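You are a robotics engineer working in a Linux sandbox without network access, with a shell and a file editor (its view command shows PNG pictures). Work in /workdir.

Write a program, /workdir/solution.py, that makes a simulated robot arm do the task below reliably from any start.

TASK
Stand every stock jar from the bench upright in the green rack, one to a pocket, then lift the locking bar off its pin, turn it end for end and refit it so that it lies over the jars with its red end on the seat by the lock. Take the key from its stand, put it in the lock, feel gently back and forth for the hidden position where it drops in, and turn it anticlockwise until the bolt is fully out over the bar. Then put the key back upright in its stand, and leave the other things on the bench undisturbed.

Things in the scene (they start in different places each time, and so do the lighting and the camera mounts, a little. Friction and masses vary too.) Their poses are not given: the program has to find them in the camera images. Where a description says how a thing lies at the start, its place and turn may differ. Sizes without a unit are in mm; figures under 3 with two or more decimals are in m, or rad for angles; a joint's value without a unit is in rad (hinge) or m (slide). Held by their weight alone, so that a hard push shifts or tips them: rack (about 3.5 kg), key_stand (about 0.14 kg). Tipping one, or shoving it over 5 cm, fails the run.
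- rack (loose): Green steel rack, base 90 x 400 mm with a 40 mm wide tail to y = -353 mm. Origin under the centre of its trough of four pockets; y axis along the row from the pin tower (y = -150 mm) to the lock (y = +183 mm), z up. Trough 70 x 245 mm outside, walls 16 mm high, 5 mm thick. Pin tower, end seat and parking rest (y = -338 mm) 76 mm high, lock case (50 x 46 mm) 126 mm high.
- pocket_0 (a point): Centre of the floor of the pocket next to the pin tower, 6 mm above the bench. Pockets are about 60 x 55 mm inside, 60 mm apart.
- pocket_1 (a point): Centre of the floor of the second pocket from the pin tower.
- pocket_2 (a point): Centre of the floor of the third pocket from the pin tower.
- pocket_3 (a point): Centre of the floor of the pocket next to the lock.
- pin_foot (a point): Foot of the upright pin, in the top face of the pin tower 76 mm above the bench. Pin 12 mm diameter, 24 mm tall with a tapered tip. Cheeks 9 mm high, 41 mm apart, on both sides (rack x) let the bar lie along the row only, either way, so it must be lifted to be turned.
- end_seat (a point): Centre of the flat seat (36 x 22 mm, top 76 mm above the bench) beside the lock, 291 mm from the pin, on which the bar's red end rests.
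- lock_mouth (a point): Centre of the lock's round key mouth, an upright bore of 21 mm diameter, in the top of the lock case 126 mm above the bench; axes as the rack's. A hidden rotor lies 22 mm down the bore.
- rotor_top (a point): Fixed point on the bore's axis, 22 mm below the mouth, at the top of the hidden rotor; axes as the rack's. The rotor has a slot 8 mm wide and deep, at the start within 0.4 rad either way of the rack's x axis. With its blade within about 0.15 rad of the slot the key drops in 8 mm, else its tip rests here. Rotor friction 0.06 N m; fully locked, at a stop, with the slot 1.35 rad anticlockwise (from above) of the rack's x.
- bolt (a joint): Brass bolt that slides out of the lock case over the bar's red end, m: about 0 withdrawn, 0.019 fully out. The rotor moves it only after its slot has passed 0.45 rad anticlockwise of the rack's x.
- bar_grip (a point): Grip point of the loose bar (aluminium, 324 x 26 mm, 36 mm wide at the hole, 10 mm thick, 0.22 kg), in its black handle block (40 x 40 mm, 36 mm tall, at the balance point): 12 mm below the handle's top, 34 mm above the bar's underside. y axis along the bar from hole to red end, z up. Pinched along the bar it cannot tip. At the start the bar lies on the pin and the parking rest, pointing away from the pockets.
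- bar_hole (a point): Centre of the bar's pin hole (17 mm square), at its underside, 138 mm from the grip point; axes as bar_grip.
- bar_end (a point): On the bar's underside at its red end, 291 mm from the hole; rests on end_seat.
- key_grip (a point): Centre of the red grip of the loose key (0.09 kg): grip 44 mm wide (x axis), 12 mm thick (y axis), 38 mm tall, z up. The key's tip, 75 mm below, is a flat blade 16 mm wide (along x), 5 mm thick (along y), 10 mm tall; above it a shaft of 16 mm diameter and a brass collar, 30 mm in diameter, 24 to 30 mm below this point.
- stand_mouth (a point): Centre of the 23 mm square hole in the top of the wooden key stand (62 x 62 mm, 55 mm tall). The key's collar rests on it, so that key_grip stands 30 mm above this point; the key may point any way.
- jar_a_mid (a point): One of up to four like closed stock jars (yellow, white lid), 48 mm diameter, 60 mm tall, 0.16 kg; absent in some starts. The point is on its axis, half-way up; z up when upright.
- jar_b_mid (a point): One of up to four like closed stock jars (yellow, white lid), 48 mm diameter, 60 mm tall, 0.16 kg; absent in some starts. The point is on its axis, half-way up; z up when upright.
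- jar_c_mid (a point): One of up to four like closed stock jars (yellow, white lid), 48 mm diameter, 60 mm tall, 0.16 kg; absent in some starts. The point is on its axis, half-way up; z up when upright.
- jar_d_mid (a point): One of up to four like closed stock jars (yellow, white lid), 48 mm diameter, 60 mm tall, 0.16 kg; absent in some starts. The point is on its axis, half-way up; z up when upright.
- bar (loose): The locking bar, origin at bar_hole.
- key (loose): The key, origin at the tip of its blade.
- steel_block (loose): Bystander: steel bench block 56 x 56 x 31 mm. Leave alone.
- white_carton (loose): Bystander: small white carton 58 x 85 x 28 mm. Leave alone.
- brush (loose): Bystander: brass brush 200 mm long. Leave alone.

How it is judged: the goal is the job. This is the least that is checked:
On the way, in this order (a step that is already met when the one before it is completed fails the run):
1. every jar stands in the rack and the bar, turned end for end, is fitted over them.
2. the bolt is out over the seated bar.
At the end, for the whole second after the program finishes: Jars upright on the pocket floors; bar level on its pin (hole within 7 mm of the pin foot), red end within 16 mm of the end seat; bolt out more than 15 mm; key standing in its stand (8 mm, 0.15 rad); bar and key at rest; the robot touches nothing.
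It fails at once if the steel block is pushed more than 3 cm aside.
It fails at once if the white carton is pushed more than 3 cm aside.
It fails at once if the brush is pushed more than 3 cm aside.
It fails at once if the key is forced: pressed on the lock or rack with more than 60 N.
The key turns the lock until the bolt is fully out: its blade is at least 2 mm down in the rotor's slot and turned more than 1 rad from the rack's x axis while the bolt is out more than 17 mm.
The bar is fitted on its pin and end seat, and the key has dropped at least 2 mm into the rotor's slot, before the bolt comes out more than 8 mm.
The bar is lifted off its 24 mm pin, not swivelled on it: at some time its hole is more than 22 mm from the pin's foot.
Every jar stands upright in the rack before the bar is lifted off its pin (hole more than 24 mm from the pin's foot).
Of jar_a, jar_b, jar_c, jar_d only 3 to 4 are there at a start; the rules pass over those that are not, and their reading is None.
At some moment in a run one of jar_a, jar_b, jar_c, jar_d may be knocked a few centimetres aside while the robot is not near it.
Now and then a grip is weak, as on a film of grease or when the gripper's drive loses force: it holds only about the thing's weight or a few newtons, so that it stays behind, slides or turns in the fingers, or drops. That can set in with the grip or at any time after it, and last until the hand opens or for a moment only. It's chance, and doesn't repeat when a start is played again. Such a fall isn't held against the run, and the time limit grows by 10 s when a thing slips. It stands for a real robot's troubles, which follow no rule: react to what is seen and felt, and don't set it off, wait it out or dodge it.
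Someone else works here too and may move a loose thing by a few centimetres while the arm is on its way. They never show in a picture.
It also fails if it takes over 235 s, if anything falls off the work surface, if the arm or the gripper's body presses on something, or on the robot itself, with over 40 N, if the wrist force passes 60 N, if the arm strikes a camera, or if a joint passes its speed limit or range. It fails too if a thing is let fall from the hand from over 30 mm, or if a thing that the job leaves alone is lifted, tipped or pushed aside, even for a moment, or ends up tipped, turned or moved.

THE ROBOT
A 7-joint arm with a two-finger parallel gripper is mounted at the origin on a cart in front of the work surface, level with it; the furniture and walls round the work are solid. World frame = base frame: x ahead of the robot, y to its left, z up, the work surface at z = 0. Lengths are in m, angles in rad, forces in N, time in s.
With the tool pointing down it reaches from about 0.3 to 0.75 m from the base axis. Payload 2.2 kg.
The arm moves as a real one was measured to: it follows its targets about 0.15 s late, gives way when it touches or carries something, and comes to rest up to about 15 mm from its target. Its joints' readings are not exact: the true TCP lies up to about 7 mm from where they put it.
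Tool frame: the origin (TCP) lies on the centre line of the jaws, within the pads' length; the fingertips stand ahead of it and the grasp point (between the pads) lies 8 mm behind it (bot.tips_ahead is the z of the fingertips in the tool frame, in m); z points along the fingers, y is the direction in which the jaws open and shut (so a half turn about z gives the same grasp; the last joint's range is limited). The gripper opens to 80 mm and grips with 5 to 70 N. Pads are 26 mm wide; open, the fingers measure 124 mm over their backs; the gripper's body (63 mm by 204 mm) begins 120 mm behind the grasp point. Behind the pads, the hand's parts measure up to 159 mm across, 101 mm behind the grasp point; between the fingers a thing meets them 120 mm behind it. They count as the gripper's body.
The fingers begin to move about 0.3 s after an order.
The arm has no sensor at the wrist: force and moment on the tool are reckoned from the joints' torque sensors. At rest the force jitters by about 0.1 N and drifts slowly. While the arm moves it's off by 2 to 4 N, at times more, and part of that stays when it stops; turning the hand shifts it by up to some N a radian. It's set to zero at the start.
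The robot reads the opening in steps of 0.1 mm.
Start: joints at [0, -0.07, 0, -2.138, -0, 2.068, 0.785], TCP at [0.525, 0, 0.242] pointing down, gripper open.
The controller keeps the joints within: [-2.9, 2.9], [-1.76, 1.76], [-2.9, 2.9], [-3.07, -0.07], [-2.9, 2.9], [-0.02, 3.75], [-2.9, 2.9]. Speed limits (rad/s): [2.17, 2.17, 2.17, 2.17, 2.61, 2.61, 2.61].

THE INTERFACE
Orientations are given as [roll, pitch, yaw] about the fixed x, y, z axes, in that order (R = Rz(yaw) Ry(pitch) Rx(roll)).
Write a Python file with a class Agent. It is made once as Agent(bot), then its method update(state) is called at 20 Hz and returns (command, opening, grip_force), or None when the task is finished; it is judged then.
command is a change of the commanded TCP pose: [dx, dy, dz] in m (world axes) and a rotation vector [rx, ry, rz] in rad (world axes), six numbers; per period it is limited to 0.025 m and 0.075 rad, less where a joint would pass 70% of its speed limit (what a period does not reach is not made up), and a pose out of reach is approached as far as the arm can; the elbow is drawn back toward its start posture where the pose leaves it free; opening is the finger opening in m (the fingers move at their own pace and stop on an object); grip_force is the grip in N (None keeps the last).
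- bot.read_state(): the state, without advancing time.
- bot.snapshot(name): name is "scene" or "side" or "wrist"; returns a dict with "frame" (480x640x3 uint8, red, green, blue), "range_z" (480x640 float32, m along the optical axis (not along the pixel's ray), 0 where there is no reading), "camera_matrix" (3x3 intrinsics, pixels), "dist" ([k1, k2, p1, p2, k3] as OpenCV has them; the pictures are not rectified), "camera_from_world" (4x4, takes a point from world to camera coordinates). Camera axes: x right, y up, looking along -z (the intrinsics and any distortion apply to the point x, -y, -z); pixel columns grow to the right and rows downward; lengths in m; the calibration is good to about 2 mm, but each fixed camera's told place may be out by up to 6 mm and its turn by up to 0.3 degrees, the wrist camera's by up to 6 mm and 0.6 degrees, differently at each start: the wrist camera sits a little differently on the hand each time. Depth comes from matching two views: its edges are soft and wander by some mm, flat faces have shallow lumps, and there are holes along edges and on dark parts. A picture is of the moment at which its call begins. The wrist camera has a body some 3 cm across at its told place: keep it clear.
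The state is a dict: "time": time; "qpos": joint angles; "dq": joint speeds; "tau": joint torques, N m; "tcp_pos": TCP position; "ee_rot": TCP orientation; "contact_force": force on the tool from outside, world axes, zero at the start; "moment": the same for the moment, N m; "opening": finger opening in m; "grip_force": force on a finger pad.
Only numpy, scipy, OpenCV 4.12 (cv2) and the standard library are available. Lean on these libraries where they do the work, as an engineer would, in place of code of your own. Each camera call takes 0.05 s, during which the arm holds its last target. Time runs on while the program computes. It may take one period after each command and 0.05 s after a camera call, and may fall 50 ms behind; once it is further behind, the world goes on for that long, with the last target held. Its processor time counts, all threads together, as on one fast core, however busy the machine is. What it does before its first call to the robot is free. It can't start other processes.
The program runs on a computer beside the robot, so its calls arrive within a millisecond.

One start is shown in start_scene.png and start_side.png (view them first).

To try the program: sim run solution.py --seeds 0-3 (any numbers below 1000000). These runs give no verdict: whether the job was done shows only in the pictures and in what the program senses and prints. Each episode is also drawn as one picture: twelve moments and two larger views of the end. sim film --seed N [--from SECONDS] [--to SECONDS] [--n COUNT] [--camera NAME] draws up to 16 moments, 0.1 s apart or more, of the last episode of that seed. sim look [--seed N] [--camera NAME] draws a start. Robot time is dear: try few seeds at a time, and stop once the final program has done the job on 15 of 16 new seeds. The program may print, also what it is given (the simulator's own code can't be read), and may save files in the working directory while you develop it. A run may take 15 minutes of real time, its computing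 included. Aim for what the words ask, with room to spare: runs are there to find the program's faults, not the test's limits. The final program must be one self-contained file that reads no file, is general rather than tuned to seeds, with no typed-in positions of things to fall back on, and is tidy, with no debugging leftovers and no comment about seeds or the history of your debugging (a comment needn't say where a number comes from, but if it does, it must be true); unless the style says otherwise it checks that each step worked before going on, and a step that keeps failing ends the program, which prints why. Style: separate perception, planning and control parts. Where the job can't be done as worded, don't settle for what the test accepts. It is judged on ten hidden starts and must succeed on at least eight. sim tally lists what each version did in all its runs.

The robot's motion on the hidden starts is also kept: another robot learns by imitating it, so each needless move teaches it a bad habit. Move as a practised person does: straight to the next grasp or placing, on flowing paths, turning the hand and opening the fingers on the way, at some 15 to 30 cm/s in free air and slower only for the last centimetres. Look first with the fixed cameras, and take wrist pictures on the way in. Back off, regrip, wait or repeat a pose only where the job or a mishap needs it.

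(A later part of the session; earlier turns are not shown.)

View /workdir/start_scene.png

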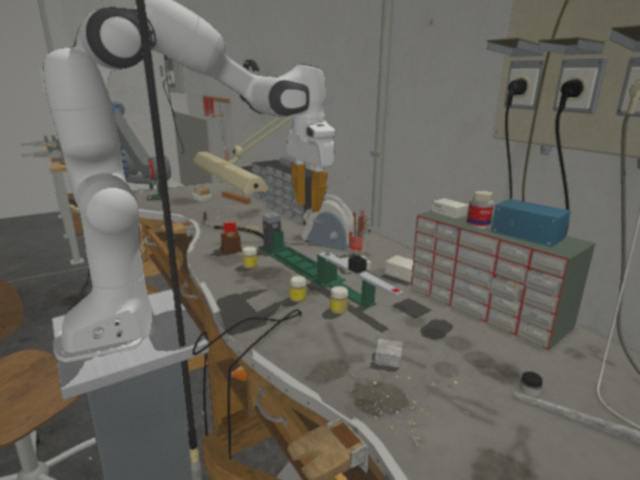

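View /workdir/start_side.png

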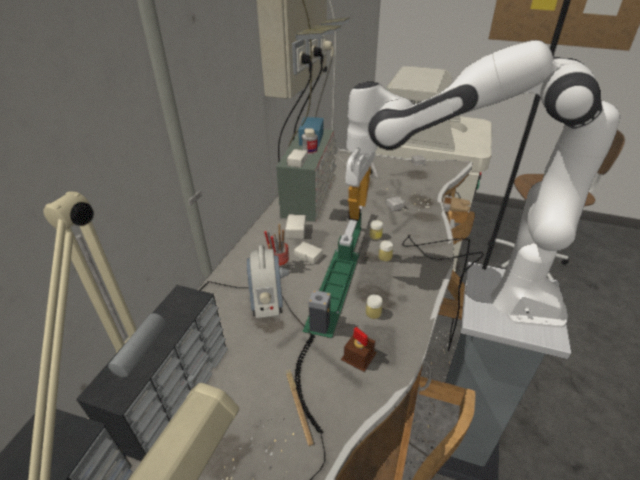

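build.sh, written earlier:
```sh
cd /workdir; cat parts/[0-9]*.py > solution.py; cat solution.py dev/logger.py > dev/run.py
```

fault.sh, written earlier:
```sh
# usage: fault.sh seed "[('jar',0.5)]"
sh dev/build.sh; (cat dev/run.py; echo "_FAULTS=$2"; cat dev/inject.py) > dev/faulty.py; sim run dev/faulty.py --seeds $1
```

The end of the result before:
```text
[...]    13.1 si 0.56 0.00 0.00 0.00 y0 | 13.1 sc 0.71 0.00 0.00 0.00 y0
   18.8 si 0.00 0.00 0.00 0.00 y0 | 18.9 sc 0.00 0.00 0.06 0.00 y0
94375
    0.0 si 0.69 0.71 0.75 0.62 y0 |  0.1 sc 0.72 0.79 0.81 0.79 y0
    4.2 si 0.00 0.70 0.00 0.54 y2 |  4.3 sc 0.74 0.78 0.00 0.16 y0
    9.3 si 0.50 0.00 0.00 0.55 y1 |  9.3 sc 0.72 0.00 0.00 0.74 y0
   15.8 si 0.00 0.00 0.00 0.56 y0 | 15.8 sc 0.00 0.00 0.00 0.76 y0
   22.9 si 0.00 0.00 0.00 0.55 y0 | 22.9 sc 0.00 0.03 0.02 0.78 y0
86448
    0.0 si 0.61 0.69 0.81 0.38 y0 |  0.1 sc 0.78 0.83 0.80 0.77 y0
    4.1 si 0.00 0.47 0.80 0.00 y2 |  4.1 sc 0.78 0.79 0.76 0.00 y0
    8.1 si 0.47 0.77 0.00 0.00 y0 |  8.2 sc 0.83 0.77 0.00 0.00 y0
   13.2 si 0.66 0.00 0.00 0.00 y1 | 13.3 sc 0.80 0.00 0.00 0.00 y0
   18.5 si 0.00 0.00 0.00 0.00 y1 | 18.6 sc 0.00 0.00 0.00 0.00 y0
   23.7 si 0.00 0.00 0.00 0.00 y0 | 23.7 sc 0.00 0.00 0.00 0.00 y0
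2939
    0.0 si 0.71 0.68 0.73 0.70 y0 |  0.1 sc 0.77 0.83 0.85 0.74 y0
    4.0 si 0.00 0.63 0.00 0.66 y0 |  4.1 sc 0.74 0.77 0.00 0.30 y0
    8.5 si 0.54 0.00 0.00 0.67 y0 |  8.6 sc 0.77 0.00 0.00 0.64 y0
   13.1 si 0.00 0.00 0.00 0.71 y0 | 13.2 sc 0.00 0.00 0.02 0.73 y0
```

```bash
cd /workdir && cat > /tmp/e11.py <<'E'
import sys; sys.path.append('dev')
from ed import sub
sub('2b_find','''        """Match the jars that the fixed cameras show to the known loose ones; add any new one."""
''','''        """Match the jars that the fixed cameras show to the known loose ones; add any new one."""
        for jar in self.jars:
            if jar.pocket is not None and max(view.seen_through(jar.flesh()) for view in views) > 0.3:
                jar.pocket, jar.lost = None, True
''')
sub('2b_find','''        self.pocket = None          # for a jar that has been seen standing in a pocket
''','''        self.pocket = None          # for a jar that has been seen standing in a pocket

    def flesh(self):
        return apply(self.pose, self.kind.shape.flesh)
''')
sub('2b_find','view.seen_through(apply(thing.pose, shape.flesh)) < 0.05','view.seen_through(thing.flesh()) < 0.05')
sub('2b_find','view.seen_through(apply(jar.pose, JAR.flesh)) > 0.2','view.seen_through(jar.flesh()) > 0.2')
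sub('2b_find','view.seen_through(apply(jar.pose, JAR.flesh)) > 0.3','view.seen_through(jar.flesh()) > 0.3')
sub('2b_find','''    @property
    def bar_is_fitted(self):
        hole, end = apply(inverse(self.rack) @ self.bar.pose, [BAR_HOLE, BAR_END])
        return (not (self.bar.lost or self.bar.in_hand)
                and norm(hole - PIN_FOOT) < 0.0055 and norm(end - END_SEAT) < 0.009)
''','''    def bar_lies(self, way):
        """Whether the bar lies on its pin in this way: BAR_FITTED or BAR_PARKED."""
        hole, end = apply(inverse(self.rack) @ self.bar.pose, [BAR_HOLE, BAR_END]) - apply(way, [BAR_HOLE, BAR_END])
        end_slack = 0.009 if way is BAR_FITTED else 0.05
        return not (self.bar.lost or self.bar.in_hand) and norm(hole) < 0.0055 and norm(end) < end_slack
''')
s=open('parts/5_job.py').read()
a=s.index("        if load is None:\n            kind = (JAR"); b=s.index("        if kind is JAR_KIND:")
sub('5_job',s[a:b],'''        if load:
            kind = load.kind
        elif any(jar.lost for jar in scene.jars):
            kind = JAR_KIND
        elif not scene.bar_lies(self.bar_way()):
            kind = BAR_KIND
        elif scene.loose_jars:
            kind = JAR_KIND
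        else:
            kind = None if self.locked and scene.key_is_in_stand else KEY_KIND
''')
sub('5_job','''        if not hand.load and not scene.bar_is_fitted:
''','''        if not self.locked and not (hand.load and hand.load.kind is JAR_KIND):
''')
s=open('parts/5_job.py').read()
a=s.index("    def fetch_bar"); b=s.index("    # ---- key")
sub('5_job',s[a:b],'''    def bar_way(self):
        """The bar belongs over the jars, but out of their way should one of them be loose."""
        return BAR_PARKED if self.scene.loose_jars else BAR_FITTED

    def fetch_bar(self):
        scene, way = self.scene, self.bar_way()
        if len(scene.jars) < FEWEST_JARS:
            raise Mishap(f"only {len(scene.jars)} jars are to be seen")

        def see_row(view):
            scene.see_rack(view)
            scene.check_racked_jars(view)
            if self.bar_way() is not way:
                raise Mishap("a jar has come out of its pocket")

        # From the parking rest the whole half turn lies ahead; after a slip the hand is part of the way round.
        yield from self.fetch(scene.bar, self.arm.stance[5] if scene.bar.measured else yaw_of(scene.rack), see_row)

    def fit_bar(self):
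        hand, scene, way, hover = self.hand, self.scene, self.bar_way(), PIN_HEIGHT + 0.007
        yield from self.bring(lambda: displaced(scene.rack @ way, rise(hover)), scene.see_rack, 0.02, leads=(0.7, 0.2))
        yield from self.seat(hover, 0.055, 7.0, 0.004, "the bar caught on its way down the pin")
        hand.let_go()
        scene.count_jars(hand.survey())
        yield from self.check_placed(scene.bar)
        if not scene.bar_lies(way):
            raise Mishap("the bar does not lie on its pin and seat")

''')
sub('1_shapes','JAR_HALF = 0.030\n','JAR_HALF, FEWEST_JARS = 0.030, 3\n')
sub('5_job','''        in_lock = scene.depth_in_lock(scene.key.pose) > 0
        yaw = yaw_of(scene.rack) + (LOCKED_ANGLE / 2 if in_lock else np.pi / 2)
''','''        if scene.depth_in_lock(scene.key.pose) > 0:
            yaw = yaw_of(scene.rack) + LOCKED_ANGLE / 2
        else:           # on the way from the hand's present yaw to the one it needs at the lock
            yaw = (self.arm.stance[5] + yaw_of(scene.rack)) / 2
''')
sub('4b_skills','''        stroke = Stroke(rise(-depth - 0.002), arm.time, speed=speed)
        arm.path.add(stroke)
''','''        entering = Stroke(rise(0.004 - depth), arm.time, speed=speed)
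        stroke = Stroke(rise(-0.006), entering.end - entering.ramp, speed=0.028)
        arm.path.add(entering, stroke)
''')
sub('4b_skills','''        self.recent_force.append(arm.force[2])
''','''        lasting = min(abs(arm.force[2]), abs(self.recent_force[-1]))        # not the tap of a touchdown
        self.recent_force.append(arm.force[2])
''')
sub('4b_skills','''abs(arm.force[2]) > 20 or norm(arm.force) > 28:''','''lasting > 16 or norm(arm.force[:2]) > 22 or norm(arm.force) > 32:''')
sub('5_job','''self.seat(hover, 0.05, 4.0, 0.005, "the jar''','''self.seat(hover, 0.055, 4.0, 0.005, "the jar''')
E
python3 /tmp/e11.py; grep -n "bar_is_fitted" parts/*; cat >> dev/inject.py <<'E'
E
sh dev/build.sh; python3 -m pyflakes solution.py 2>&1 | head; sh dev/fault.sh 14 "[('key',0.01,'return_key'),('key',0.9,'return_key')]"
```

```text
seed 14: ran (45.42 s, 0.37 s of it while the program computed)
  peaks (forces smoothed over 0.04 s; joint_speed as a share of its limit): {'wrist_N': 16.7, 'joint_speed': 0.49}; upsets: ['jar_d knocked at 41.1 s']
  printed:
    inject 37.08 key [ 0.559  0.28   0.166  0.014 -0.002  1.806]
    37.8 s, returning the key: the key slipped out of the fingers
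    inject 41.71 key [ 0.567  0.387  0.175 -0.036 -0.013  1.476]
    43.9 s: the job is done
    /workdir/data/run_86448.pkl
seed 14 drawn, picture: /workdir/pics/film_33_14.png
1 run
```

```bash
cd /workdir && python3 - <<'E'
import sys; sys.path.append('dev')
from ed import sub
sub('5_job','''        if len(scene.jars) < FEWEST_JARS:''','''        if self.locked:
            raise GiveUp("a jar or the bar has been dislodged since the bolt was shot")
        if len(scene.jars) < FEWEST_JARS:''')
E
python3 dev/pl.py last; python3 dev/shots.py last 37 45 | cut -c1-150 | awk '/^t/{n=0} n++<4'
```

View /workdir/pics/a.png

```text
0.00 travel/wait | 1.43 travel/look | 1.48 travel/wait | 1.88 travel/look | 1.93 take/wait | 2.68 travel/wait | 2.78 travel/look | 2.83 travel/wait | 3.33 travel/look | 3.38 lower/wait_for_path/wait | 3.63 lower/wait | 4.33 wait_until_open/wait | 4.88 look | 4.93 travel/wait | 5.63 travel/look | 5.68 travel/wait | 6.03 travel/look | 6.08 take/wait | 6.83 travel/wait | 6.88 travel/look | 6.93 travel/wait | 7.43 travel/look | 7.48 lower/wait_for_path/wait | 7.73 lower/wait | 8.48 wait_until_open/wait | 9.03 look | 9.08 travel/wait | 10.43 travel/look | 10.48 travel/wait | 10.83 travel/look | 10.88 take/wait | 11.63 travel/wait | 12.23 travel/look | 12.28 travel/wait | 12.78 travel/look | 12.83 lower/wait_for_path/wait | 13.03 lower/wait | 13.78 wait_until_open/wait | 14.33 look | 14.38 travel/wait | 15.63 travel/look | 15.68 travel/wait | 16.03 travel/look | 16.08 take/wait | 16.83 travel/wait | 17.53 travel/look | 17.58 travel/wait | 18.08 travel/look | 18.13 lower/wait_for_path/wait | 18.48 lower/wait | 19.18 wait_until_open/wait | 19.73 look | 19.78 travel/wait | 21.23 travel/look | 21.28 travel/wait | 21.63 travel/look | 21.68 take/wait | 22.38 travel/wait | 24.93 travel/look | 24.98 travel/wait | 25.48 travel/look | 25.53 lower/wait_for_path/wait | 25.73 lower/wait | 26.68 wait_until_open/wait | 27.23 look | 27.28 travel/wait | 28.53 travel/look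 | 28.58 travel/wait | 28.93 travel/look | 28.98 take/wait | 29.73 travel/wait | 32.03 travel/look | 32.08 travel/wait | 32.53 travel/look | 32.58 lower/wait_for_path/wait | 32.68 lower/wait | 34.08 look | 34.13 press | 36.83 wait_for_path/wait | 37.08 travel/wait | 37.63 travel/look | 37.68 travel/wait | 37.93 wait | 38.98 look_for/look | 39.13 travel/wait | 39.46 travel/look | 39.51 travel/wait | 39.86 travel/look | 39.91 take/wait | 40.71 travel/wait | 41.16 travel/look | 41.21 travel/wait | 41.56 travel/look | 41.61 lower/wait_for_path/wait | 41.76 lower/wait | 42.61 look | 42.66 wait_until_open/wait | 43.16 look | 43.21 wait | 44.06  | t 37.68 wrist
    STAND good [569.89 416.13  55.16] d [ 0.22  0.68 -0.46 -0.01 -0.01 -1.31] sup 0.95 stray 0.02 hol 0.04 [0.21 0.23]
    KEY BAD [560.09 290.88 207.32] d [ -0.26   7.45 -13.17  -3.48  -0.1    0.08] sup 0.77 stray 0.01 hol 0.72 [1.48 0.34]
    KEY BAD [559.51 295.74 207.46] d [ -0.68   4.17  -1.13 137.5    3.61   0.66] sup 0.43 stray 0.01 hol 0.69 [1.23 0.43]
t 39.13 wrist
    KEY BAD [563.94 306.28 173.21] d [  7.89  -6.5    1.72  -0.66  -0.04 -40.69] sup 0.92 stray 0.00 hol 0.71 [0.98 0.55]
    KEY BAD [542.69 302.8  159.83] d [ -13.65   -6.41  -11.05  230.54 -669.42  567.51] sup 0.66 stray 0.09 hol 0.88 [0.63 1.67]
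    KEY BAD [543.72 304.61 161.11] d [  1.03   1.81   1.29 189.96  10.46  42.93] sup 0.71 stray 0.00 hol 0.87 [0.75 2.61]
t 39.51 wrist
    STAND good [569.92 415.79  55.94] d [ 0.03 -0.34  0.78 -0.06 -0.02  2.71] sup 0.95 stray 0.01 hol 0.04 [0.2  0.22]
    KEY BAD [555.42 290.75 175.9 ] d [  0.42   0.97   4.37 269.45  18.71  34.42] sup 0.33 stray 0.00 hol 0.23 [0.59 0.87]
    KEY BAD [555.44 292.32 165.03] d [ -5.56 -15.46  -6.49 277.38 -35.16  -8.9 ] sup 0.32 stray 0.02 hol 0.47 [0.56 0.89]
t 39.91 wrist
    STAND good [570.06 415.73  55.42] d [ 0.14 -0.06 -0.52 -0.03  0.01 -2.44] sup 0.94 stray 0.03 hol 0.05 [0.28 0.3 ]
    KEY BAD [556.2  290.92 171.32] d [  1.2    1.14  -0.21 254.52  -5.01  59.19] sup 0.42 stray 0.03 hol 0.31 [0.68 0.21]
    KEY BAD [556.2  291.59 171.04] d [ -4.81 -16.19  -0.49 241.31   2.05  54.68] sup 0.39 stray 0.01 hol 0.33 [0.67 0.22]
t 41.21 wrist
    STAND good [570.37 415.81  55.49] d [ 0.32  0.08  0.07  0.04 -0.03 -2.07] sup 0.90 stray 0.04 hol 0.04 [0.42 1.41]
    KEY good [556.7  290.79 212.69] d [-0.06 -0.19 -0.88 -1.39  0.04 -0.07] sup 1.00 stray 0.00 hol 0.00 [0.29 0.24]
t 41.61 wrist
    STAND good [569.81 415.83  55.69] d [-0.57  0.02  0.2  -0.04 -0.02  1.11] sup 0.95 stray 0.03 hol 0.05 [0.22 0.23]
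    KEY good [563.89 361.06 198.25] d [-0.02 -0.07 -0.02 -1.52  0.09 -0.05] sup 1.00 stray 0.00 hol 0.00 [0.29 0.23]
t 42.66 wrist
    KEY BAD [570.17 416.64  91.44] d [-0.1  -0.22  6.95  2.59 -0.38 -0.05] sup 0.43 stray 0.44 hol 0.18 [0.36 0.22]
    KEY good [570.28 416.86  84.49] d [  0.03   0.23  -0.74 -19.68   1.93  -0.02] sup 0.93 stray 0.00 hol 0.00 [0.34 0.2 ]
    KEY good [570.27 416.77  84.45] d [-0.01 -0.09 -0.04 -6.95  0.71 -0.02] sup 1.00 stray 0.00 hol 0.00 [0.33 0.2 ]
t 43.21 wrist
    KEY good [570.71 417.37  85.04] d [ 0.38  0.53  0.36 -3.56 -2.38  0.34] sup 0.95 stray 0.00 hol 0.00 [0.36 0.19]
    STAND good [569.76 415.81  55.83] d [-0.05 -0.03  0.14 -0.03 -0.05 -1.62] sup 0.99 stray 0.00 hol 0.00 [0.31 0.23]
```

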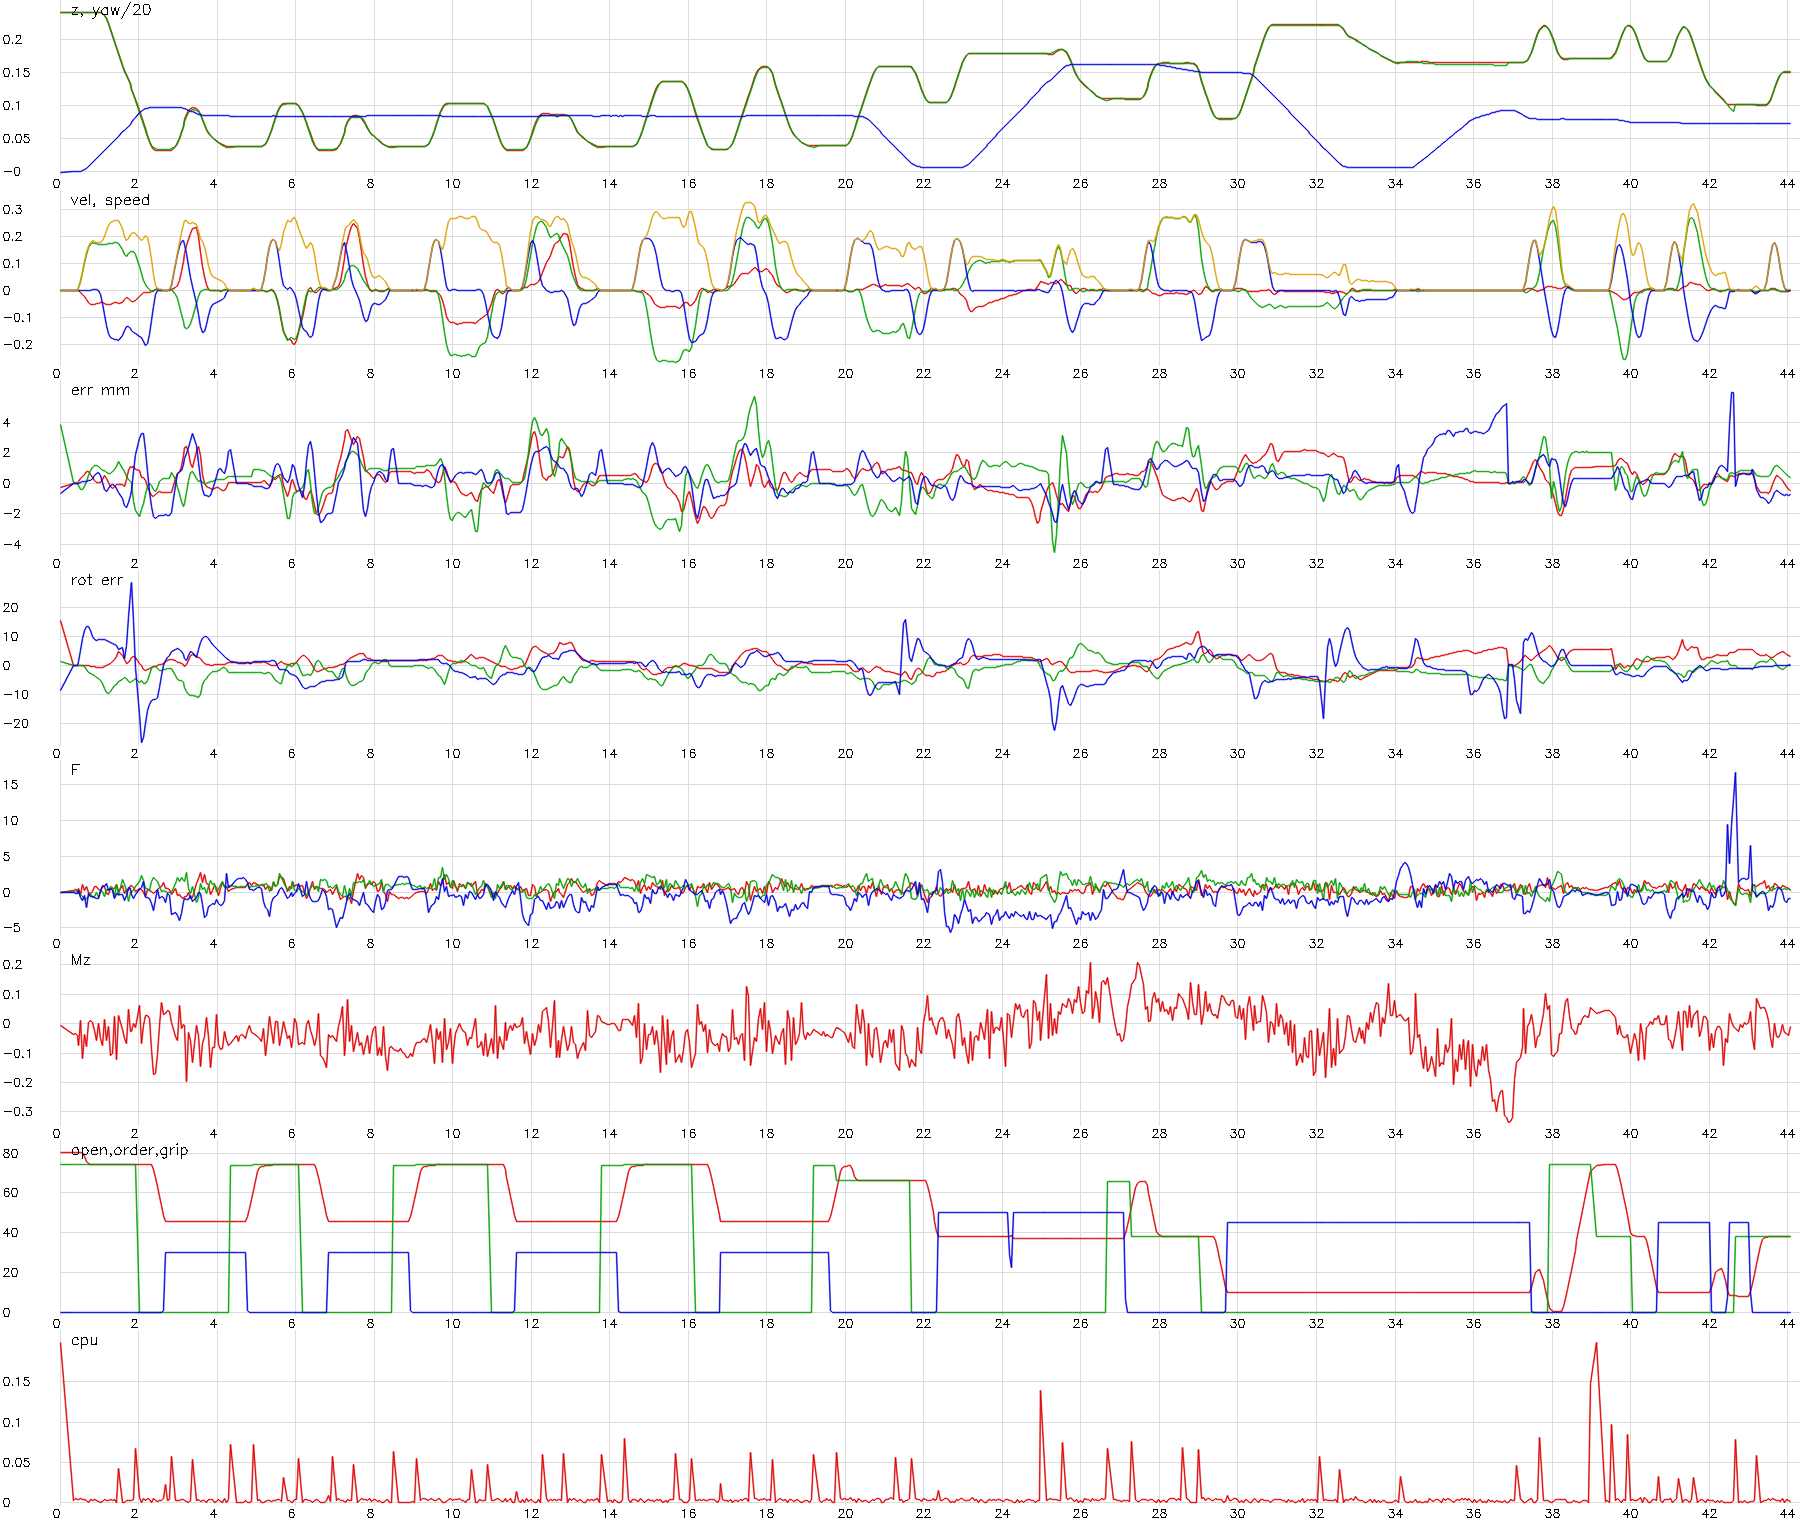

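```bash
cd /workdir && python3 - <<'E'
import sys; sys.path.append('dev')
from ed import sub
s=open('parts/2b_find.py').read()
a=s.index("        poses = [view.hand @ displaced(self.held"); 
sub('2b_find',s[a:],'''        for swivels in ((0.0,), (-0.3, 0.3, -0.6, 0.6, -1.0, 1.0)):
            moves = product((0, -0.008, 0.008), [0], np.arange(-0.012, 0.03, 0.004), [0], swivels, [0])
            poses = [view.hand @ displaced(self.held, np.array(move)) for move in moves]
            for pose in ranked(self.kind.shape, poses, points, colours, 0.006)[:2]:
                found = self.fit(view, pose, 0.02, 0.4, NEAR_REACHES + (0.002,))
                if found:
                    return found
        return None


''')
E
sh dev/build.sh; python3 dev/t7.py 2>&1 | tail -1; awk 'length>120{print FILENAME": "FNR": "length}' parts/*.py; python3 - <<'E'
import ast,re,collections
s=open('/workdir/solution.py').read(); t=ast.parse(s)
names=set()
for n in ast.walk(t):
    if isinstance(n,(ast.FunctionDef,ast.ClassDef)): names.add(n.name)
    if isinstance(n,ast.Name) and isinstance(n.ctx,ast.Store): names.add(n.id)
    if isinstance(n,ast.Attribute) and isinstance(n.ctx,ast.Store): names.add(n.attr)
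c=collections.Counter(re.findall(r'\w+',s)); print([n for n in names if c[n]<2])
for f in ast.walk(t):
    if isinstance(f,ast.FunctionDef):
        st={n.id for n in ast.walk(f) if isinstance(n,ast.Name) and isinstance(n.ctx,ast.Store)}|{a.arg for a in f.args.args}; ld={n.id for n in ast.walk(f) if isinstance(n,ast.Name) and isinstance(n.ctx,ast.Load)}
        if st-ld-{'_','self'}: print(f.name,st-ld)
E
cat parts/5_job.py
```

```text
parts/4b_skills.py: 133: 121
['END_SEAT', 'Agent']
# =============================================================================
# JOB
# =============================================================================

class Job:
    """The steps of the job. Each is a generator, and raises Mishap if it did not work."""

    TRIES = 8
    # Offsets for successive tries at an entry that caught.
    NUDGES = 0.002 * np.array([(0, 0, 0), (0, 0, 0), (1, 0, 0), (-1, 0, 0), (0, 1, 0), (0, -1, 0)])

    def __init__(self, hand):
        self.hand, self.arm, self.scene = hand, hand.arm, hand.scene
        self.slot_angle = 0.0       # where the lock's slot is thought to be, from the rack's x axis
        self.locked = False
        self.stops_felt = self.catches = 0
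        self.pocket = None

    def run(self):
        """Do whatever step is due; after a mishap, look again and go on from how things are."""
        failures, troubled, stage = Counter(), False, "starting"
        while True:
            try:
                if troubled:
                    troubled = False
                    yield from self.take_stock()
                stage, step = self.next_step()
                if step is None:
                    break
                yield from step()
            except Mishap as mishap:
                print(f"{self.arm.time:.1f} s, {stage}: {mishap}")
                failures[stage] += 1
                troubled = True
                if failures[stage] == self.TRIES:
                    raise GiveUp(f"{stage} failed {self.TRIES} times; the last time: {mishap}")
        self.hand.move(rise(0.05), speed=LIFT_SPEED)
        yield from self.hand.wait_for_path(early=-0.2)

    def next_step(self):
        """The stage that the job is at, and the step that is due."""
        scene, load = self.scene, self.hand.load
        if load:
            kind = load.kind
        elif any(jar.lost for jar in scene.jars):
            kind = JAR_KIND
        elif not scene.bar_lies(self.bar_way()):
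            kind = BAR_KIND
        elif scene.loose_jars:
            kind = JAR_KIND
        else:
            kind = None if self.locked and scene.key_is_in_stand else KEY_KIND
        if kind is JAR_KIND:
            stage = f"racking jar {len(scene.jars) - len(scene.loose_jars) + 1}"
            fetch, place = self.fetch_jar, self.place_jar
        elif kind is BAR_KIND:
            stage, fetch, place = "turning the bar", self.fetch_bar, self.fit_bar
        elif kind is KEY_KIND and self.locked:
            stage, fetch, place = "returning the key", self.fetch_key, self.return_key
        elif kind is KEY_KIND:
            stage, fetch, place = "locking", self.fetch_key, self.work_lock
        else:
            return "done", None
        if load is None:
            return stage, fetch
        if load.is_square:
            return stage, place
        return stage, self.return_key if kind is KEY_KIND and load.slant < CROSSWISE else self.put_on_bench

    def take_stock(self):
        """After a mishap: come to rest, ease off any contact and look at the bench again."""
        hand, arm, scene = self.hand, self.arm, self.scene
        arm.stiff[:], arm.extra_lead = 1.0, 0.0
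        if arm.path.goal[2] < arm.stance[2] + 0.02 or norm((arm.path.goal - arm.stance)[:2]) > 0.005:
            arm.path.halt(arm.time)
        yield from hand.wait(1.0, lambda: not hand.struck)
        if hand.load:
            hand.move(rise(0.012))
        else:
            arm.opening_order = max(arm.opening_order, arm.opening + 0.02 * (arm.opening_order == 0))
            yield from hand.wait_until_open(short=0.004)
        yield from hand.wait_for_path()
        views = hand.survey()
        rack = find_rack(views)
        if rack is not None and norm(twist_between(rack, scene.rack) * [1, 1, 0, 0, 0, 0.15]) > 0.014:
            scene.move_rack(rack)
        if not self.locked and not (hand.load and hand.load.kind is JAR_KIND):
            scene.count_jars(views)

    # ---- taking and putting down --------------------------------------------

    def look_for(self, thing):
        """Find a lost thing with the wrist camera: from here, or else from above."""
        hand, scene = self.hand, self.scene
        if scene.find((yield from hand.look()), thing, 0.1):
            return
        yaw, place = self.arm.path.goal[5], thing.pose[:3, 3]
        for height, aside in ((0.2, (0, 0)), (0.26, (-0.07, 0.07)), (0.26, (0.05, -0.07))):
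            hand.hop(viewing_stance(place + [*aside, 0], height, np.clip(yaw, -0.5, 2.0)))
            yield from hand.wait_for_path()
            view = yield from hand.look()
            scene.check_racked_jars(view)
            if scene.find(view, thing, 0.1) or scene.find(view, thing, 0.3):
                return
        raise Mishap(f"the {thing.kind.name} is not to be seen")

    def fetch(self, thing, yaw, also_see=lambda view: None):
        """Take a thing, the hand as near this yaw as the room about it allows."""
        hand, scene = self.hand, self.scene
        if thing.lost:
            return (yield from self.look_for(thing))
        grasp = None

        def stance():
            nonlocal grasp
            grasp = choose_grasp(thing, yaw if grasp is None else grasp.stance[5], scene)
            self.arm.opening_order = grasp.opening
            return grasp.stance

        def aim(view):
            also_see(view)
            return stance() if scene.see(view, thing) else None

        try:
            yield from hand.travel(stance(), thing.kind.entry, aim, leads=(0.6, 0.2))
            if thing.pocket is None:
                yield from hand.take(thing, grasp)
            else:
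                self.arm.path.halt(self.arm.time)
        except Mishap:
            thing.lost = True
            raise

    def bring(self, target, see_target, entry, leads):
        """Carry the load to the pose target() gives, seeing on the way both it and where it goes."""
        hand = self.hand
        nudge = np.r_[self.NUDGES[self.catches % len(self.NUDGES)], 0, 0, 0]
        was_square = hand.load.is_square

        def stance():
            return placing_stance(target(), hand.load.held) + nudge

        def aim(view):
            target_seen, load_seen = see_target(view), hand.load.measure(view)
            if was_square and not hand.load.is_square:
                raise Mishap(f"the {hand.load.kind.name} has turned in the fingers")
            return stance() if target_seen and (load_seen or not was_square) else None

        yield from hand.travel(stance(), entry, aim, leads)

    def seat(self, depth, speed, limit, allowed, trouble):
        """Lower the load; it must not be stopped more than `allowed` short."""
        load, held = self.hand.load, self.hand.load.held
        short = yield from self.hand.lower(depth, speed, limit)
        if short > allowed:         # unless it has only slid down between the fingers
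            load.measure((yield from self.hand.look()))
            short -= load.held[2, 3] - held[2, 3]
        if short > allowed:
            self.catches += 1
            raise Mishap(trouble)
        self.catches = 0

    def check_placed(self, thing):
        """Once the fingers are off it, measure how a thing has come to rest."""
        yield from self.hand.wait_until_open()
        view = yield from self.hand.look()
        fit = good_fit(view, thing.kind.shape, thing.pose, np.array([0.005, 0.005, 0.005, 0.05, 0.05, 0.05]))
        thing.lost = not self.scene.accept(thing, fit)
        return view

    def put_on_bench(self):
        """Put a load that is held askew on a free spot, to be taken again in a better way."""
        hand, scene, load, hover = self.hand, self.scene, self.hand.load, 0.03
        target = choose_placing(filter(scene.is_over_bench, bench_poses(load)), load, load.points(),
                                self.arm.stance, scene.obstacles(margin=0.04))
        yield from self.bring(lambda: displaced(target, rise(hover)), lambda view: True, 0.01, leads=(0.7, 0.25))
        yield from hand.lower(hover + 0.008, 0.05, 4.0)
        yield from self.check_placed(hand.let_go())

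    # ---- jars ---------------------------------------------------------------

    def fetch_jar(self):
        jar, self.pocket = next_jar(self.scene, self.arm.stance[:3])
        yield from self.fetch(jar, across_row(self.scene.rack))

    def place_jar(self):
        hand, scene, hover = self.hand, self.scene, WALL_HEIGHT + 0.007

        def target():
            return upright(apply(scene.rack, POCKETS[self.pocket]) + UP * (JAR_HALF + hover), across_row(scene.rack))

        def see_pocket(view):
            scene.check_racked_jars(view)
            return scene.see_rack(view)

        yield from self.bring(target, see_pocket, 0.015, leads=(0.9, 0.35))
        yield from self.seat(hover, 0.055, 4.0, 0.005, "the jar caught on the pocket's wall")
        jar = hand.let_go()
        jar.pocket = self.pocket
        scene.count_jars(hand.survey())
        jar.pocket = None
        yield from self.check_placed(jar)
        if jar.pocket is None:
            raise Mishap("the jar does not stand on the pocket's floor")

    # ---- bar ----------------------------------------------------------------

    def bar_way(self):
        """The bar belongs over the jars, but out of their way should one of them be loose."""
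        return BAR_PARKED if self.scene.loose_jars else BAR_FITTED

    def fetch_bar(self):
        scene, way = self.scene, self.bar_way()
        if self.locked:
            raise GiveUp("a jar or the bar has been dislodged since the bolt was shot")
        if len(scene.jars) < FEWEST_JARS:
            raise Mishap(f"only {len(scene.jars)} jars are to be seen")

        def see_row(view):
            scene.see_rack(view)
            scene.check_racked_jars(view)
            if self.bar_way() is not way:
                raise Mishap("a jar has come out of its pocket")

        # From the parking rest the whole half turn lies ahead; after a slip the hand is part of the way round.
        yield from self.fetch(scene.bar, self.arm.stance[5] if scene.bar.measured else yaw_of(scene.rack), see_row)

    def fit_bar(self):
        hand, scene, way, hover = self.hand, self.scene, self.bar_way(), PIN_HEIGHT + 0.007
        yield from self.bring(lambda: displaced(scene.rack @ way, rise(hover)), scene.see_rack, 0.02, leads=(0.7, 0.2))
        yield from self.seat(hover, 0.055, 7.0, 0.004, "the bar caught on its way down the pin")
        hand.let_go()
        scene.count_jars(hand.survey())
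        yield from self.check_placed(scene.bar)
        if not scene.bar_lies(way):
            raise Mishap("the bar does not lie on its pin and seat")

    # ---- key ----------------------------------------------------------------

    def fetch_key(self):
        scene = self.scene
        if scene.depth_in_lock(scene.key.pose) > 0:
            yaw = yaw_of(scene.rack) + LOCKED_ANGLE / 2
        else:           # on the way from the hand's present yaw to the one it needs at the lock
            yaw = (self.arm.stance[5] + yaw_of(scene.rack)) / 2
        yield from self.fetch(scene.key, yaw, scene.see_stand)

    def key_depth(self):
        return self.scene.depth_in_lock(self.arm.pose @ self.hand.load.held)

    def key_angle(self):
        return wrap(self.arm.stance[5] - yaw_of(self.scene.rack))

    def key_at_lock(self, angle, height=0.0):
        """The key's pose with its tip this high over the mouth, at an angle from the rack's x axis."""
        return self.scene.rack @ upright(LOCK_MOUTH - KEY_TIP + UP * height, angle)

    def start_key_turn(self, angle, speed, early=0.0):
        """Turn the key about its own axis to this angle."""
        goal = placing_stance(self.key_at_lock(angle), self.hand.load.held)
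        return self.hand.move((goal - self.arm.path.goal) * [1, 1, 0, 1, 1, 1], early, turn_speed=speed)

    def work_lock(self):
        hand, hover = self.hand, 0.007
        if self.key_depth() < ROTOR_DEPTH - 0.004:
            yield from self.bring(lambda: self.key_at_lock(self.slot_angle, hover), self.scene.see_rack, 0.005,
                                  leads=(0.7, 0.2))
            rest = np.median(hand.recent_force)
            yield from self.seat(hover + ROTOR_DEPTH + SLOT_DEPTH, 0.035, 3.5, SLOT_DEPTH + 0.004,
                                 "the key caught on the lock's mouth")
        else:
            rest = np.median(hand.recent_force) - KEY_KIND.weight
        self.arm.stiff[2] = 0.0
        try:
            yield from self.feel_for_slot(rest)
            yield from self.turn_key(rest)
        except Mishap:
            if hand.load and self.key_depth() > ROTOR_DEPTH - 0.004:    # the lock holds it: grip it afresh
                self.arm.path = Path(self.arm.stance)
                hand.let_go().lost = True
            raise

    def feel_for_slot(self, rest):
        """Rock the key to and fro under a light pressure until it drops in."""
        hand, arm = self.hand, self.arm

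        def dropped():
            return self.key_depth() > ROTOR_DEPTH + 0.0035

        swing = 0.9 * SLOT_RANGE
        for angle in (self.slot_angle - swing, self.slot_angle + swing, -1.5 * SLOT_RANGE, LOCKED_ANGLE):
            if not dropped():
                stroke = self.start_key_turn(angle, 0.55)
                while arm.time < stroke.end + arm.LAG and not dropped():
                    yield from hand.press(4.0, rest)
                arm.path.halt(arm.time, 0.15)
            if dropped():           # unless it has only slid up between the fingers
                hand.load.measure((yield from hand.look()))
                if dropped():
                    return
        raise Mishap("the key does not drop into the slot")

    def turn_key(self, rest):
        """Turn anticlockwise, slowly at the last, until the stop is felt; then see that the bolt is out."""
        hand, arm, stop = self.hand, self.arm, LOCKED_ANGLE + BLADE_PLAY
        moments, free, stopped = deque([arm.moment[2]] * 2, maxlen=8), arm.moment[2], False
        self.start_key_turn(stop - 0.1, 1.0, early=0.15)
        stroke = self.start_key_turn(stop + 0.16, 0.35, early=0.2)
        while not stopped and arm.time < stroke.end + arm.LAG:
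            angle = self.key_angle()
            self.slot_angle = np.clip(angle - BLADE_PLAY, -SLOT_RANGE, LOCKED_ANGLE)
            moments.append(arm.moment[2])
            resistance = free - max(moments[-1], moments[-2])
            twisted = arm.opening > hand.load.width + 0.002
            if angle > stop:
                arm.stiff[5] = 0.0
                stopped = twisted or resistance > 0.15 and angle > stop + 0.03
            elif twisted or resistance > 0.45:
                raise Mishap("the key will not turn to the stop")
            else:           # the reckoned moment drifts as the hand turns
                free = np.median(moments)
            yield from hand.press(3.0, rest)
        arm.path, arm.stiff[:] = Path(arm.stance), 1.0
        self.start_key_turn(LOCKED_ANGLE + BLADE_PLAY / 2, 1.0)        # ease the blade off the slot's wall
        self.stops_felt += stopped
        yield from hand.wait_for_path(early=0.35)
        self.locked = bolt_shows(hand.survey(["scene"])[0], self.scene.rack) or self.stops_felt > 1
        if not self.locked:
            raise Mishap("the bolt is not seen to be out")

    def return_key(self):
        hand, scene, load, hover = self.hand, self.scene, self.hand.load, 0.008
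        depth = hover - KEY_TIP[2] - KEY_OVER_STAND
        yaws = yaw_of(stance_pose(self.arm.path.goal) @ load.held) + np.arange(16) * np.pi / 8
        seated = [upright(scene.stand[:3, 3] + UP * KEY_OVER_STAND, yaw) for yaw in yaws]
        yaw = yaw_of(choose_placing(seated, load, np.zeros((0, 3)), self.arm.path.goal, scene.obstacles()))
        yield from self.bring(lambda: upright(scene.stand[:3, 3] + UP * hover - KEY_TIP, yaw), scene.see_stand, 0.01,
                              leads=(0.7, 0.3))
        yield from self.seat(depth, 0.065, 4.0, 0.005, "the key caught on the stand")
        scene.see_stand((yield from self.check_placed(hand.let_go())))
        if not scene.key_is_in_stand:
            raise Mishap("the key does not stand in its stand")


class Agent:
    TIME_LIMIT = 230.0

    def __init__(self, bot):
        state, calibration = bot.read_state(), Calibration()
        self.bot, self.arm, self.cameras = bot, Arm(state, calibration), Cameras(bot, calibration)
        self.hand = None
        self.steps = self.work()

    def work(self):
        scene = Scene(self.cameras, self.arm.joints)
        self.arm.sense(self.bot.read_state())
        self.arm.path = Path(self.arm.stance)
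        self.hand = Hand(self.bot, self.arm, self.cameras, scene)
        yield from Job(self.hand).run()

    def advance(self, time):
        if time > self.TIME_LIMIT:
            raise GiveUp("the time is up")
        try:
            if self.hand:
                self.hand.watch()
        except Mishap as mishap:
            self.steps.throw(mishap)
        else:
            next(self.steps)

    def update(self, state):
        self.arm.sense(state)
        try:
            self.advance(state["time"])
        except StopIteration:
            print(f"{self.arm.time:.1f} s: the job is done")
            return None
        except (GiveUp, Mishap) as reason:
            print(f"{self.arm.time:.1f} s: giving up: {reason}")
            return None
        return self.arm.command(), self.arm.opening_order, self.arm.grip_order
```

```bash
cd /workdir && python3 - <<'E'
import sys; sys.path.append('dev')
from ed import sub
sub('5_job','''            arm.opening_order = max(arm.opening_order, arm.opening + 0.02 * (arm.opening_order == 0))
            yield from hand.wait_until_open(short=0.004)
''','''            if arm.opening_order == 0:
                arm.opening_order = min(arm.opening + 0.02, FULL_OPENING)
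            yield from hand.wait(1.6, lambda: arm.opening > arm.opening_order - 0.004)
''')
sub('4b_skills','''    def wait_until_open(self, short=0.02):
        arm = self.arm
        if not (yield from self.wait(1.6, lambda: arm.opening > arm.opening_order - short)):''','''    def wait_until_free(self):
        """Wait until the opening fingers are off the thing they held."""
        arm = self.arm
        if not (yield from self.wait(1.6, lambda: arm.opening > arm.opening_order - 0.02)):''')
sub('5_job','wait_until_open()','wait_until_free()')
sub('4b_skills','''        firm = yield from self.wait(0.8, lambda: arm.grip_force > 0.6 * kind.force and arm.opening < grasp.width + 0.003)
''','''        firm = yield from self.wait(0.8, lambda: (arm.grip_force > 0.6 * kind.force
                                                  and arm.opening < grasp.width + 0.003))
''')
sub('0_head','''PAD_HALF = 0.013        # half the width of a pad
''','''PAD_HALF = 0.013        # half the width of a pad
FULL_OPENING = 0.08
''')
sub('2b_find','min(width + 0.028, 0.08)','min(width + 0.028, FULL_OPENING)')
sub('4a_arm','self.grip_order = 0.08, 30.0','self.grip_order = FULL_OPENING, JAR_KIND.force')
sub('1_shapes','END_SEAT = np.array([0.0, 0.141, 0.076])\n','')
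E
echo "END_SEAT=np.array([0,.141,.076])" >> dev/pt.py; sed -i '$!b' dev/pt.py; tail -2 dev/pt.py; sh dev/build.sh; sim run solution.py --seeds 100-103
```

```text
    print('  ',name,f.pose[:3,3]*1000,'yaw %.1f lean %.1f sup %.2f stray %.3f'%(yaw_of(f.pose)*1000,lean_of(f.pose)*1000,f.support,f.stray),f.spread*1000)
END_SEAT=np.array([0,.141,.076])
seed 100: ran (43.45 s, 0.1 s of it while the program computed)
  peaks (forces smoothed over 0.04 s; joint_speed as a share of its limit): {'wrist_N': 6.27, 'joint_speed': 0.63}; upsets: ['jar_d knocked at 6.8 s']
  printed:
    3.0 s, racking jar 1: the jar slipped out of the fingers
    42.0 s: the job is done
seed 101: ran (40.93 s, 0.08 s of it while the program computed)
  peaks (forces smoothed over 0.04 s; joint_speed as a share of its limit): {'wrist_N': 5.64, 'joint_speed': 0.63}; upsets: ['jar_a knocked at 26.7 s']
  printed:
    18.8 s, turning the bar: the bar slipped out of the fingers
    39.6 s: the job is done
seed 102: ran (44.38 s, 0.12 s of it while the program computed)
  peaks (forces smoothed over 0.04 s; joint_speed as a share of its limit): {'wrist_N': 4.52, 'joint_speed': 0.59}; upsets: ['jar_b knocked at 9.1 s', 'jar_a was moved 26 mm at 9.2 s']
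  printed:
    3.0 s, racking jar 1: the jar slipped out of the fingers
    43.0 s: the job is done
seed 103: ran (37.79 s, 0.14 s of it while the program computed)
  peaks (forces smoothed over 0.04 s; joint_speed as a share of its limit): {'wrist_N': 4.63, 'joint_speed': 0.46}; upsets: ['jar_a was moved 18 mm at 0.9 s', 'jar_c knocked at 19.6 s']
  printed:
    36.5 s: the job is done
seed 100 drawn, picture: /workdir/pics/film_37_100.png
seed 101 drawn, picture: /workdir/pics/film_37_101.png
seed 102 drawn, picture: /workdir/pics/film_37_102.png
seed 103 drawn, picture: /workdir/pics/film_37_103.png
4 run
```

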